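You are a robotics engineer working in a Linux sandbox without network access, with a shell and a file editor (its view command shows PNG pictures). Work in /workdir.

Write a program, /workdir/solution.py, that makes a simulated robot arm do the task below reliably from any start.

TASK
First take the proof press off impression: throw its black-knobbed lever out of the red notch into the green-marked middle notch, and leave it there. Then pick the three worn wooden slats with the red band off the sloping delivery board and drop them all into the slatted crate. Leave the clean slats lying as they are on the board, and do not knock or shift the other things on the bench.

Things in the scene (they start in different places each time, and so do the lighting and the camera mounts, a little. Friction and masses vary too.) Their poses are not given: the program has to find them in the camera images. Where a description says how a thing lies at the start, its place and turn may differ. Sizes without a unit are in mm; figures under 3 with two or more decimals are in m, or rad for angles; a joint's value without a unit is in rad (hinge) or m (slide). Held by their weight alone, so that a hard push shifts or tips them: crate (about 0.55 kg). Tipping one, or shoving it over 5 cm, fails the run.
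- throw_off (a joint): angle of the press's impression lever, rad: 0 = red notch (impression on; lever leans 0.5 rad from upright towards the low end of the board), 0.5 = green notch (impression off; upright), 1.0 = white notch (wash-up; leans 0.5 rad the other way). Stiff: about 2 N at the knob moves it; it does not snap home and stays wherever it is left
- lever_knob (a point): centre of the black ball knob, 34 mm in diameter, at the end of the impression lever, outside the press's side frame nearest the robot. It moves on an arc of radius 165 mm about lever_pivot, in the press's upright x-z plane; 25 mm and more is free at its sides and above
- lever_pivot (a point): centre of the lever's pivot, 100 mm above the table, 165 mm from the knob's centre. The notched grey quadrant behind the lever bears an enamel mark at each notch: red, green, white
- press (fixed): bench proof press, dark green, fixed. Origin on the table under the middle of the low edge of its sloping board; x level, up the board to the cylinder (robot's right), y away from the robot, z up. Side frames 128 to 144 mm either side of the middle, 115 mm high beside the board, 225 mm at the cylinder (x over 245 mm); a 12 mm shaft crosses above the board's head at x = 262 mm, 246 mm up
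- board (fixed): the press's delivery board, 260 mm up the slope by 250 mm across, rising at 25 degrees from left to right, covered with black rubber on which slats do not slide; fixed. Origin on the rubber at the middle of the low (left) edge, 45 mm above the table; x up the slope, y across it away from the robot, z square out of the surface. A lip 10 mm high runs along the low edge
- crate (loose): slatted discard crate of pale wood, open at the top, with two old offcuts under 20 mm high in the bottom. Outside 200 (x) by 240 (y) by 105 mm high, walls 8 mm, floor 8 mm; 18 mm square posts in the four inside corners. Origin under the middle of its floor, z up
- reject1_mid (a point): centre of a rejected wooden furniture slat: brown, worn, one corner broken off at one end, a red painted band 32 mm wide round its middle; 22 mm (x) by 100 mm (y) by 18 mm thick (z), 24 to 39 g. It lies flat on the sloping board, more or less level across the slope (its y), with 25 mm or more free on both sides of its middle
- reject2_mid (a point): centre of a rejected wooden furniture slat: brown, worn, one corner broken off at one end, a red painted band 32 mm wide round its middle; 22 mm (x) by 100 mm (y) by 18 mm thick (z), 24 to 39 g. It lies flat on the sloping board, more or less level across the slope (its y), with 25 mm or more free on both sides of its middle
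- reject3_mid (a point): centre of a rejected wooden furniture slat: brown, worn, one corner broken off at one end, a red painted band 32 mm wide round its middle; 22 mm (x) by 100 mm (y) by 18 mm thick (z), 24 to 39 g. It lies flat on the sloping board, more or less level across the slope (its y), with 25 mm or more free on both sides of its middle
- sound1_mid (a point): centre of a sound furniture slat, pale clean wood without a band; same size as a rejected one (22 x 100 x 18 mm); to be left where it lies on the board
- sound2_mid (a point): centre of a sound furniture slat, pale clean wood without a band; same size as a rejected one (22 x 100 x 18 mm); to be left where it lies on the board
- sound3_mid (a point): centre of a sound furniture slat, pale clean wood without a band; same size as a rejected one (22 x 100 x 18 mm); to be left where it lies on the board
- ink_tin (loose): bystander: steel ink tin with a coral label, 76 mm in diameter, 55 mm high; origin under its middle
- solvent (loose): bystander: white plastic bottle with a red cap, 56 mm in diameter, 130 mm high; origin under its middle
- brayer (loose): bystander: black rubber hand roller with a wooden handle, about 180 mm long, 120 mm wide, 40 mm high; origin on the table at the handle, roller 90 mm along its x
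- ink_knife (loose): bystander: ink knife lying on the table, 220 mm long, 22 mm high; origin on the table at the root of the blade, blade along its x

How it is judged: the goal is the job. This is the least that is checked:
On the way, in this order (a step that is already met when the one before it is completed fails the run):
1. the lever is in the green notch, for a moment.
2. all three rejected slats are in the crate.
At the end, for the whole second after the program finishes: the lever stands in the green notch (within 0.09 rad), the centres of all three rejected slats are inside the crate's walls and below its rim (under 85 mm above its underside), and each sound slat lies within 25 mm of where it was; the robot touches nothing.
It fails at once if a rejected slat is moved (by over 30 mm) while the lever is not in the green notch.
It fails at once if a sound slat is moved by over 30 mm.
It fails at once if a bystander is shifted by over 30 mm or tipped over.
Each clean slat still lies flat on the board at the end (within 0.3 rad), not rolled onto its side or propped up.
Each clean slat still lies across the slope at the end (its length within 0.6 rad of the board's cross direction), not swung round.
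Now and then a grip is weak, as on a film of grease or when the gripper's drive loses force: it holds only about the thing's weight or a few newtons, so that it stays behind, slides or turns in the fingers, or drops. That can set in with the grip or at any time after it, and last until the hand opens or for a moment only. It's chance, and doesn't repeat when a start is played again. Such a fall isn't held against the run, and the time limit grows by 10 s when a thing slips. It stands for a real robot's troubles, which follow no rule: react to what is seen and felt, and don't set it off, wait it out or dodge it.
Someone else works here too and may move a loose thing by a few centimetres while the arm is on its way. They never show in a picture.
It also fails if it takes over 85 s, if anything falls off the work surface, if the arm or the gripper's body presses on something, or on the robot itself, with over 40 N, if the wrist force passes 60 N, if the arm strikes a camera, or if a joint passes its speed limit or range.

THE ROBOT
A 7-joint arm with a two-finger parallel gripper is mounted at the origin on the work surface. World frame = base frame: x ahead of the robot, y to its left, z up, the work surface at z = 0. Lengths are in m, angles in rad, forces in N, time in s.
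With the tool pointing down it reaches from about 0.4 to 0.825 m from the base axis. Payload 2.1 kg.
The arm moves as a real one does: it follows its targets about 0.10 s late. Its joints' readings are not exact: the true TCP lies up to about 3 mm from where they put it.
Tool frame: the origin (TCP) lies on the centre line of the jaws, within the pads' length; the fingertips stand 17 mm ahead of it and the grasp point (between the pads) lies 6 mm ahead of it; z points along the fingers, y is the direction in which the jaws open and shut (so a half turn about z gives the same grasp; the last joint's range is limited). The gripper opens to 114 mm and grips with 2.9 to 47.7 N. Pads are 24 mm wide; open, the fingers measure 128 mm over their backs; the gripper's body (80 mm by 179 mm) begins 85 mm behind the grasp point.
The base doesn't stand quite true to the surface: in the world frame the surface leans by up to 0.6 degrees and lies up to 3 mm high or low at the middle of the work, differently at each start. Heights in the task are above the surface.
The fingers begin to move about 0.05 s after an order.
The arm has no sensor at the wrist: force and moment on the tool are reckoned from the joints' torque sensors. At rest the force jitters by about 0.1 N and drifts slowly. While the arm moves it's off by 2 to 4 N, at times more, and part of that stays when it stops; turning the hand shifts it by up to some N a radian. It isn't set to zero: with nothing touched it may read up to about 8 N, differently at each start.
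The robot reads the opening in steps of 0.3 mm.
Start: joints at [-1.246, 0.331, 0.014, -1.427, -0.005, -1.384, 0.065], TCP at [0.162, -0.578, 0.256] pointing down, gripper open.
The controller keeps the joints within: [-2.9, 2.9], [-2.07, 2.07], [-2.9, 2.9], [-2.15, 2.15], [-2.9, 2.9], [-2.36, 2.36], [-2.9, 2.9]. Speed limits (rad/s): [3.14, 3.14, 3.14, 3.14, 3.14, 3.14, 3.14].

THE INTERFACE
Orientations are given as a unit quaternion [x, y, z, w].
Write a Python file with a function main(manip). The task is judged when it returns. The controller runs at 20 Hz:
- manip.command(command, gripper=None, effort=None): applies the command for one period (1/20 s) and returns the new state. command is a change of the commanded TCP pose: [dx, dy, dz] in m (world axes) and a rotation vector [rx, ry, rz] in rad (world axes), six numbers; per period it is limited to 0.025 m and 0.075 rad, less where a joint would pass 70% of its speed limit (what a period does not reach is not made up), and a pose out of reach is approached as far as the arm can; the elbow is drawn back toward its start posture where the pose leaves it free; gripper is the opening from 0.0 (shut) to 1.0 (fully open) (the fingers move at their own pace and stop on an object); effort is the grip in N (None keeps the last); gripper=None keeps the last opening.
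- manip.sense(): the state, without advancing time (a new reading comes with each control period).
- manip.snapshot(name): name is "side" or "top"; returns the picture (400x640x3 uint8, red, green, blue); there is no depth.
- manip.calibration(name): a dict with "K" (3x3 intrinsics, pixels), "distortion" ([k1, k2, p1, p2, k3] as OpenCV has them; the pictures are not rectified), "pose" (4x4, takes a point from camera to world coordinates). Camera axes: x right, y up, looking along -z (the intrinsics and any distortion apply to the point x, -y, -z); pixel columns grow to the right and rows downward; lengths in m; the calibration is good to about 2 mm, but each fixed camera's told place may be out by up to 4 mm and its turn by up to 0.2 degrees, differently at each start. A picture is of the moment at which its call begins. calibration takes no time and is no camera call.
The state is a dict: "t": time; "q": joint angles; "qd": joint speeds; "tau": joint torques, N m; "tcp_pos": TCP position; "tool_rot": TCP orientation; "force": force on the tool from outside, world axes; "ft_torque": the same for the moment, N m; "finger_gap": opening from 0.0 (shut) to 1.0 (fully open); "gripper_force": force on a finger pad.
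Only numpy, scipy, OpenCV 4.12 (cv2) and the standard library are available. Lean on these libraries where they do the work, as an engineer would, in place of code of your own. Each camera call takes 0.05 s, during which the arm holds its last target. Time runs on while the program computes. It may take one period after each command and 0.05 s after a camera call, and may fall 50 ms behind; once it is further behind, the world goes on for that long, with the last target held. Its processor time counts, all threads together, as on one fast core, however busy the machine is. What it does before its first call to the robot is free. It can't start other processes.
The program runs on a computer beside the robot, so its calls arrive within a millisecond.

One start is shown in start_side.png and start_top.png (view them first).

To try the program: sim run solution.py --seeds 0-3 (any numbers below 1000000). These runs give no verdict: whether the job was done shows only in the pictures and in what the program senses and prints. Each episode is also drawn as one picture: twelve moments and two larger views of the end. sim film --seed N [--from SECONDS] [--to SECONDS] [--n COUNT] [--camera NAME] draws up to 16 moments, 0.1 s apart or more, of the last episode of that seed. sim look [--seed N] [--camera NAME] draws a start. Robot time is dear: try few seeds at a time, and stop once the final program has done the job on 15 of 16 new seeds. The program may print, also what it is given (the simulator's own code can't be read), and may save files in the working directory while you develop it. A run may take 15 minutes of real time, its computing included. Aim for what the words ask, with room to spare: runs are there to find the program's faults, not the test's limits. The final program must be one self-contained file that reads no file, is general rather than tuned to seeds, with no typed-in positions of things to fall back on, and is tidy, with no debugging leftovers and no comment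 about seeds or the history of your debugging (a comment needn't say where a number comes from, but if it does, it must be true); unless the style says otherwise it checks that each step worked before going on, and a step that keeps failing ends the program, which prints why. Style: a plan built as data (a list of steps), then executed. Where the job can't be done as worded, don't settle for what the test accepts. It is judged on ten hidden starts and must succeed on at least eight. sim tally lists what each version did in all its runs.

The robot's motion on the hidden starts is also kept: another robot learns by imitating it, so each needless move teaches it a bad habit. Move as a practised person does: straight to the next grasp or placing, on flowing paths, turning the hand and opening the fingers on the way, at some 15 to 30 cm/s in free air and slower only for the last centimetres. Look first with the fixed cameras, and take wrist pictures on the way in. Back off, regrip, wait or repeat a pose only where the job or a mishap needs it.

View /workdir/start_side.png

View /workdir/start_top.png

```bash
cd /workdir; ls -la; sim --help; sim run --help; sim look --help; sim film --help; nproc; python3 -V
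```

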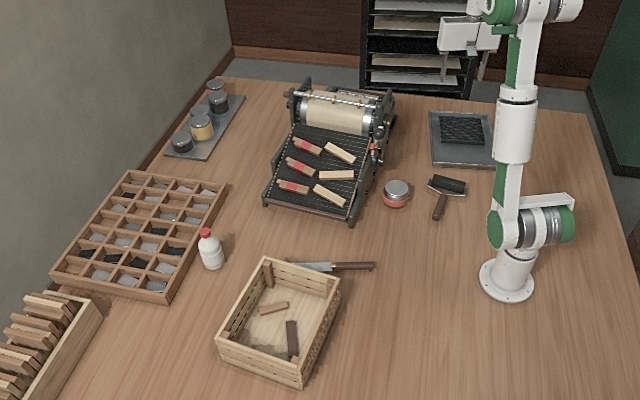

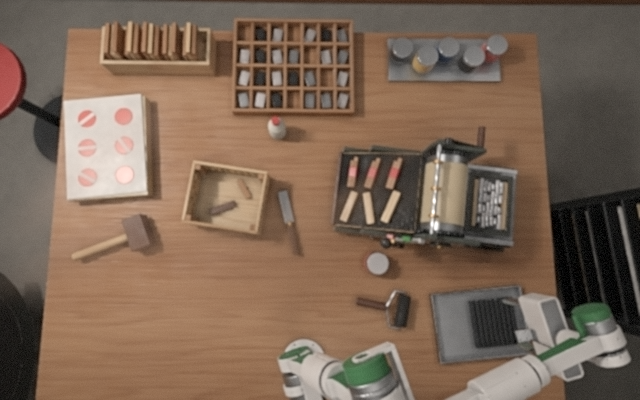

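```text
total 748
drwxr-xr-x  3 agent agent   4096 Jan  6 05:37 .
drwxr-xr-x 23 root  root    4096 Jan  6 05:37 ..
drwxr-xr-x  2 agent agent   4096 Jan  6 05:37 pics
-rw-r--r--  1 agent agent 390036 Jan  1  1970 start_side.png
-rw-r--r--  1 agent agent 358388 Jan  1  1970 start_top.png
usage: sim [-h] {run,look,film,tally} ...

positional arguments:
  {run,look,film,tally}

options:
  -h, --help            show this help message and exit
usage: sim run [-h] [--seeds SEEDS] [--film] program

positional arguments:
  program

options:
  -h, --help     show this help message and exit
  --seeds SEEDS
  --film
usage: sim look [-h] [--seed SEED] [--camera CAMERA]

options:
  -h, --help       show this help message and exit
  --seed SEED
  --camera CAMERA
usage: sim film [-h] [--seed SEED] [--from START] [--to STOP] [--n N]
                [--camera CAMERA]

options:
  -h, --help       show this help message and exit
  --seed SEED
  --from START
  --to STOP
  --n N
  --camera CAMERA
4
Python 3.13.15
```

```bash
cd /workdir; mkdir -p data; cat > probe.py <<'E'
import numpy as np, cv2, pickle, time, os
def main(manip):
    s=manip.sense()
    d={'s':s}
    for n in('side','top'):
        d[n]=[manip.snapshot(n) for _ in range(3)]; d['c'+n]=manip.calibration(n)
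    k=len(os.listdir('data'))
    pickle.dump(d,open('data/p%d.pkl'%k,'wb'))
    np.set_printoptions(precision=4,suppress=True)
    print(k,s,d['cside'],d['ctop'])
E
sim run probe.py --seeds 0; ls data pics; sim look --seed 1; sim look --seed 1 --camera top;ls pics
```

```text
seed 0: ran (1.6 s)
  peaks (forces smoothed over 0.04 s; joint_speed as a share of its limit): {'wrist_N': 0.17, 'joint_speed': 0.0}
  printed:
    0 {'t': 0.0, 'q': array([-1.2453,  0.3347,  0.0174, -1.4315, -0.    , -1.3837,  0.0654]), 'qd': array([-0.0014,  0.0039, -0.0001, -0.0048,  0.0037,  0.0038,  0.0001]), 'tau': array([ -1.5171, -20.7297,  -2.2041,  11.7084,  -1.1539,   0.0667,
             0.1504]), 'tcp_pos': array([ 0.1653, -0.5753,  0.2509]), 'tool_rot': array([ 0.7978, -0.6029, -0.0019, -0.0046]), 'force': array([ 1.9965,  1.734 , -2.7702]), 'ft_torque': array([ 0.2895, -0.2065,  0.0788]), 'gripper_force': 0.0, 'finger_gap': 1.0000176149374669} {'K': array([[458.2804,   0.    , 325.9383],
           [  0.    , 458.2804, 200.4379],
           [  0.    ,   0.    ,   1.    ]]), 'distortion': array([-0.0635,  0.    ,  0.    ,  0.    ,  0.    ]), 'pose': array([[-0.9571,  0.2108, -0.199 ,  0.2828],
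           [-0.2896, -0.6663,  0.6872,  0.7552],
           [ 0.0123,  0.7153,  0.6987,  0.9623],
           [ 0.    ,  0.    ,  0.    ,  1.    ]])} {'K': array([[391.0958,   0.    , 314.0361],
           [  0.    , 391.0958, 198.0475],
           [  0.    ,   0.    ,   1.    ]]), 'distortion': array([0.0166, 0.    , 0.    , 0.    , 0.    ]), 'pose': array([[-0.0059,  0.9928, -0.1198,  0.3674],
           [-1.    , -0.0063, -0.0028, -0.0352],
           [-0.0036,  0.1198,  0.9928,  1.3333],
           [ 0.    ,  0.    ,  0.    ,  1.    ]])}
1 run
data:
p0.pkl

pics:
picture: /workdir/pics/look_1.png
picture: /workdir/pics/look_2.png
look_1.png
look_2.png
```

```bash
cd /workdir; sed -i 's/    print(k,s.*/    print(k, d["cside"]["pose"][:3,3], d["ctop"]["pose"][:3,3], d["cside"]["K"][0,0], d["ctop"]["K"][0,0])/; s/k=len(os.listdir(.data.))/k=int(d["ctop"]["pose"][0,3]*1e7)/' probe.py; sim run probe.py --seeds 1-9; ls data
```

View /workdir/pics/look_1.png

```text
seed 1: ran (1.6 s)
  peaks (forces smoothed over 0.04 s; joint_speed as a share of its limit): {'wrist_N': 0.28, 'joint_speed': 0.01}
  printed:
    3633104 [0.2901 0.7756 0.9706] [ 0.3633 -0.0172  1.3544] 458.28041579282007 391.095813299898
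seed 2: ran (1.6 s)
  peaks (forces smoothed over 0.04 s; joint_speed as a share of its limit): {'wrist_N': 0.27, 'joint_speed': 0.0}
  printed:
    3593851 [0.2761 0.7708 0.9953] [ 0.3594 -0.0094  1.3557] 458.28041579282007 391.095813299898
seed 3: ran (1.6 s)
  peaks (forces smoothed over 0.04 s; joint_speed as a share of its limit): {'wrist_N': 0.26, 'joint_speed': 0.0}
  printed:
    3615746 [0.2527 0.7797 0.9525] [ 0.3616 -0.0208  1.3541] 458.28041579282007 391.095813299898
seed 4: ran (1.6 s)
  peaks (forces smoothed over 0.04 s; joint_speed as a share of its limit): {'wrist_N': 0.2, 'joint_speed': 0.01}
  printed:
    3607319 [0.3036 0.7503 0.9867] [ 0.3607 -0.0283  1.3615] 458.28041579282007 391.095813299898
seed 5: ran (1.6 s)
  peaks (forces smoothed over 0.04 s; joint_speed as a share of its limit): {'wrist_N': 0.27, 'joint_speed': 0.0}
  printed:
    3612587 [0.2664 0.7635 0.9797] [ 0.3613 -0.017   1.3439] 458.28041579282007 391.095813299898
seed 6: ran (1.6 s)
  peaks (forces smoothed over 0.04 s; joint_speed as a share of its limit): {'wrist_N': 0.31, 'joint_speed': 0.01}
  printed:
    3986632 [0.2905 0.7575 0.9722] [ 0.3987 -0.0343  1.3488] 458.28041579282007 391.095813299898
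seed 7: ran (1.6 s)
  peaks (forces smoothed over 0.04 s; joint_speed as a share of its limit): {'wrist_N': 0.2, 'joint_speed': 0.0}
  printed:
    3431302 [0.2601 0.7472 0.981 ] [ 0.3431 -0.0372  1.3374] 458.28041579282007 391.095813299898
seed 8: ran (1.6 s)
  peaks (forces smoothed over 0.04 s; joint_speed as a share of its limit): {'wrist_N': 0.2, 'joint_speed': 0.0}
  printed:
    3877437 [0.3012 0.7641 0.9922] [ 0.3877 -0.0067  1.3477] 458.28041579282007 391.095813299898
seed 9: ran (1.6 s)
  peaks (forces smoothed over 0.04 s; joint_speed as a share of its limit): {'wrist_N': 0.71, 'joint_speed': 0.01}
  printed:
    3692815 [0.3026 0.7799 0.9763] [ 0.3693 -0.0142  1.3572] 458.28041579282007 391.095813299898
9 run
p0.pkl
p3431302.pkl
p3593851.pkl
p3607319.pkl
p3612587.pkl
p3615746.pkl
p3633104.pkl
p3692815.pkl
p3877437.pkl
p3986632.pkl
```

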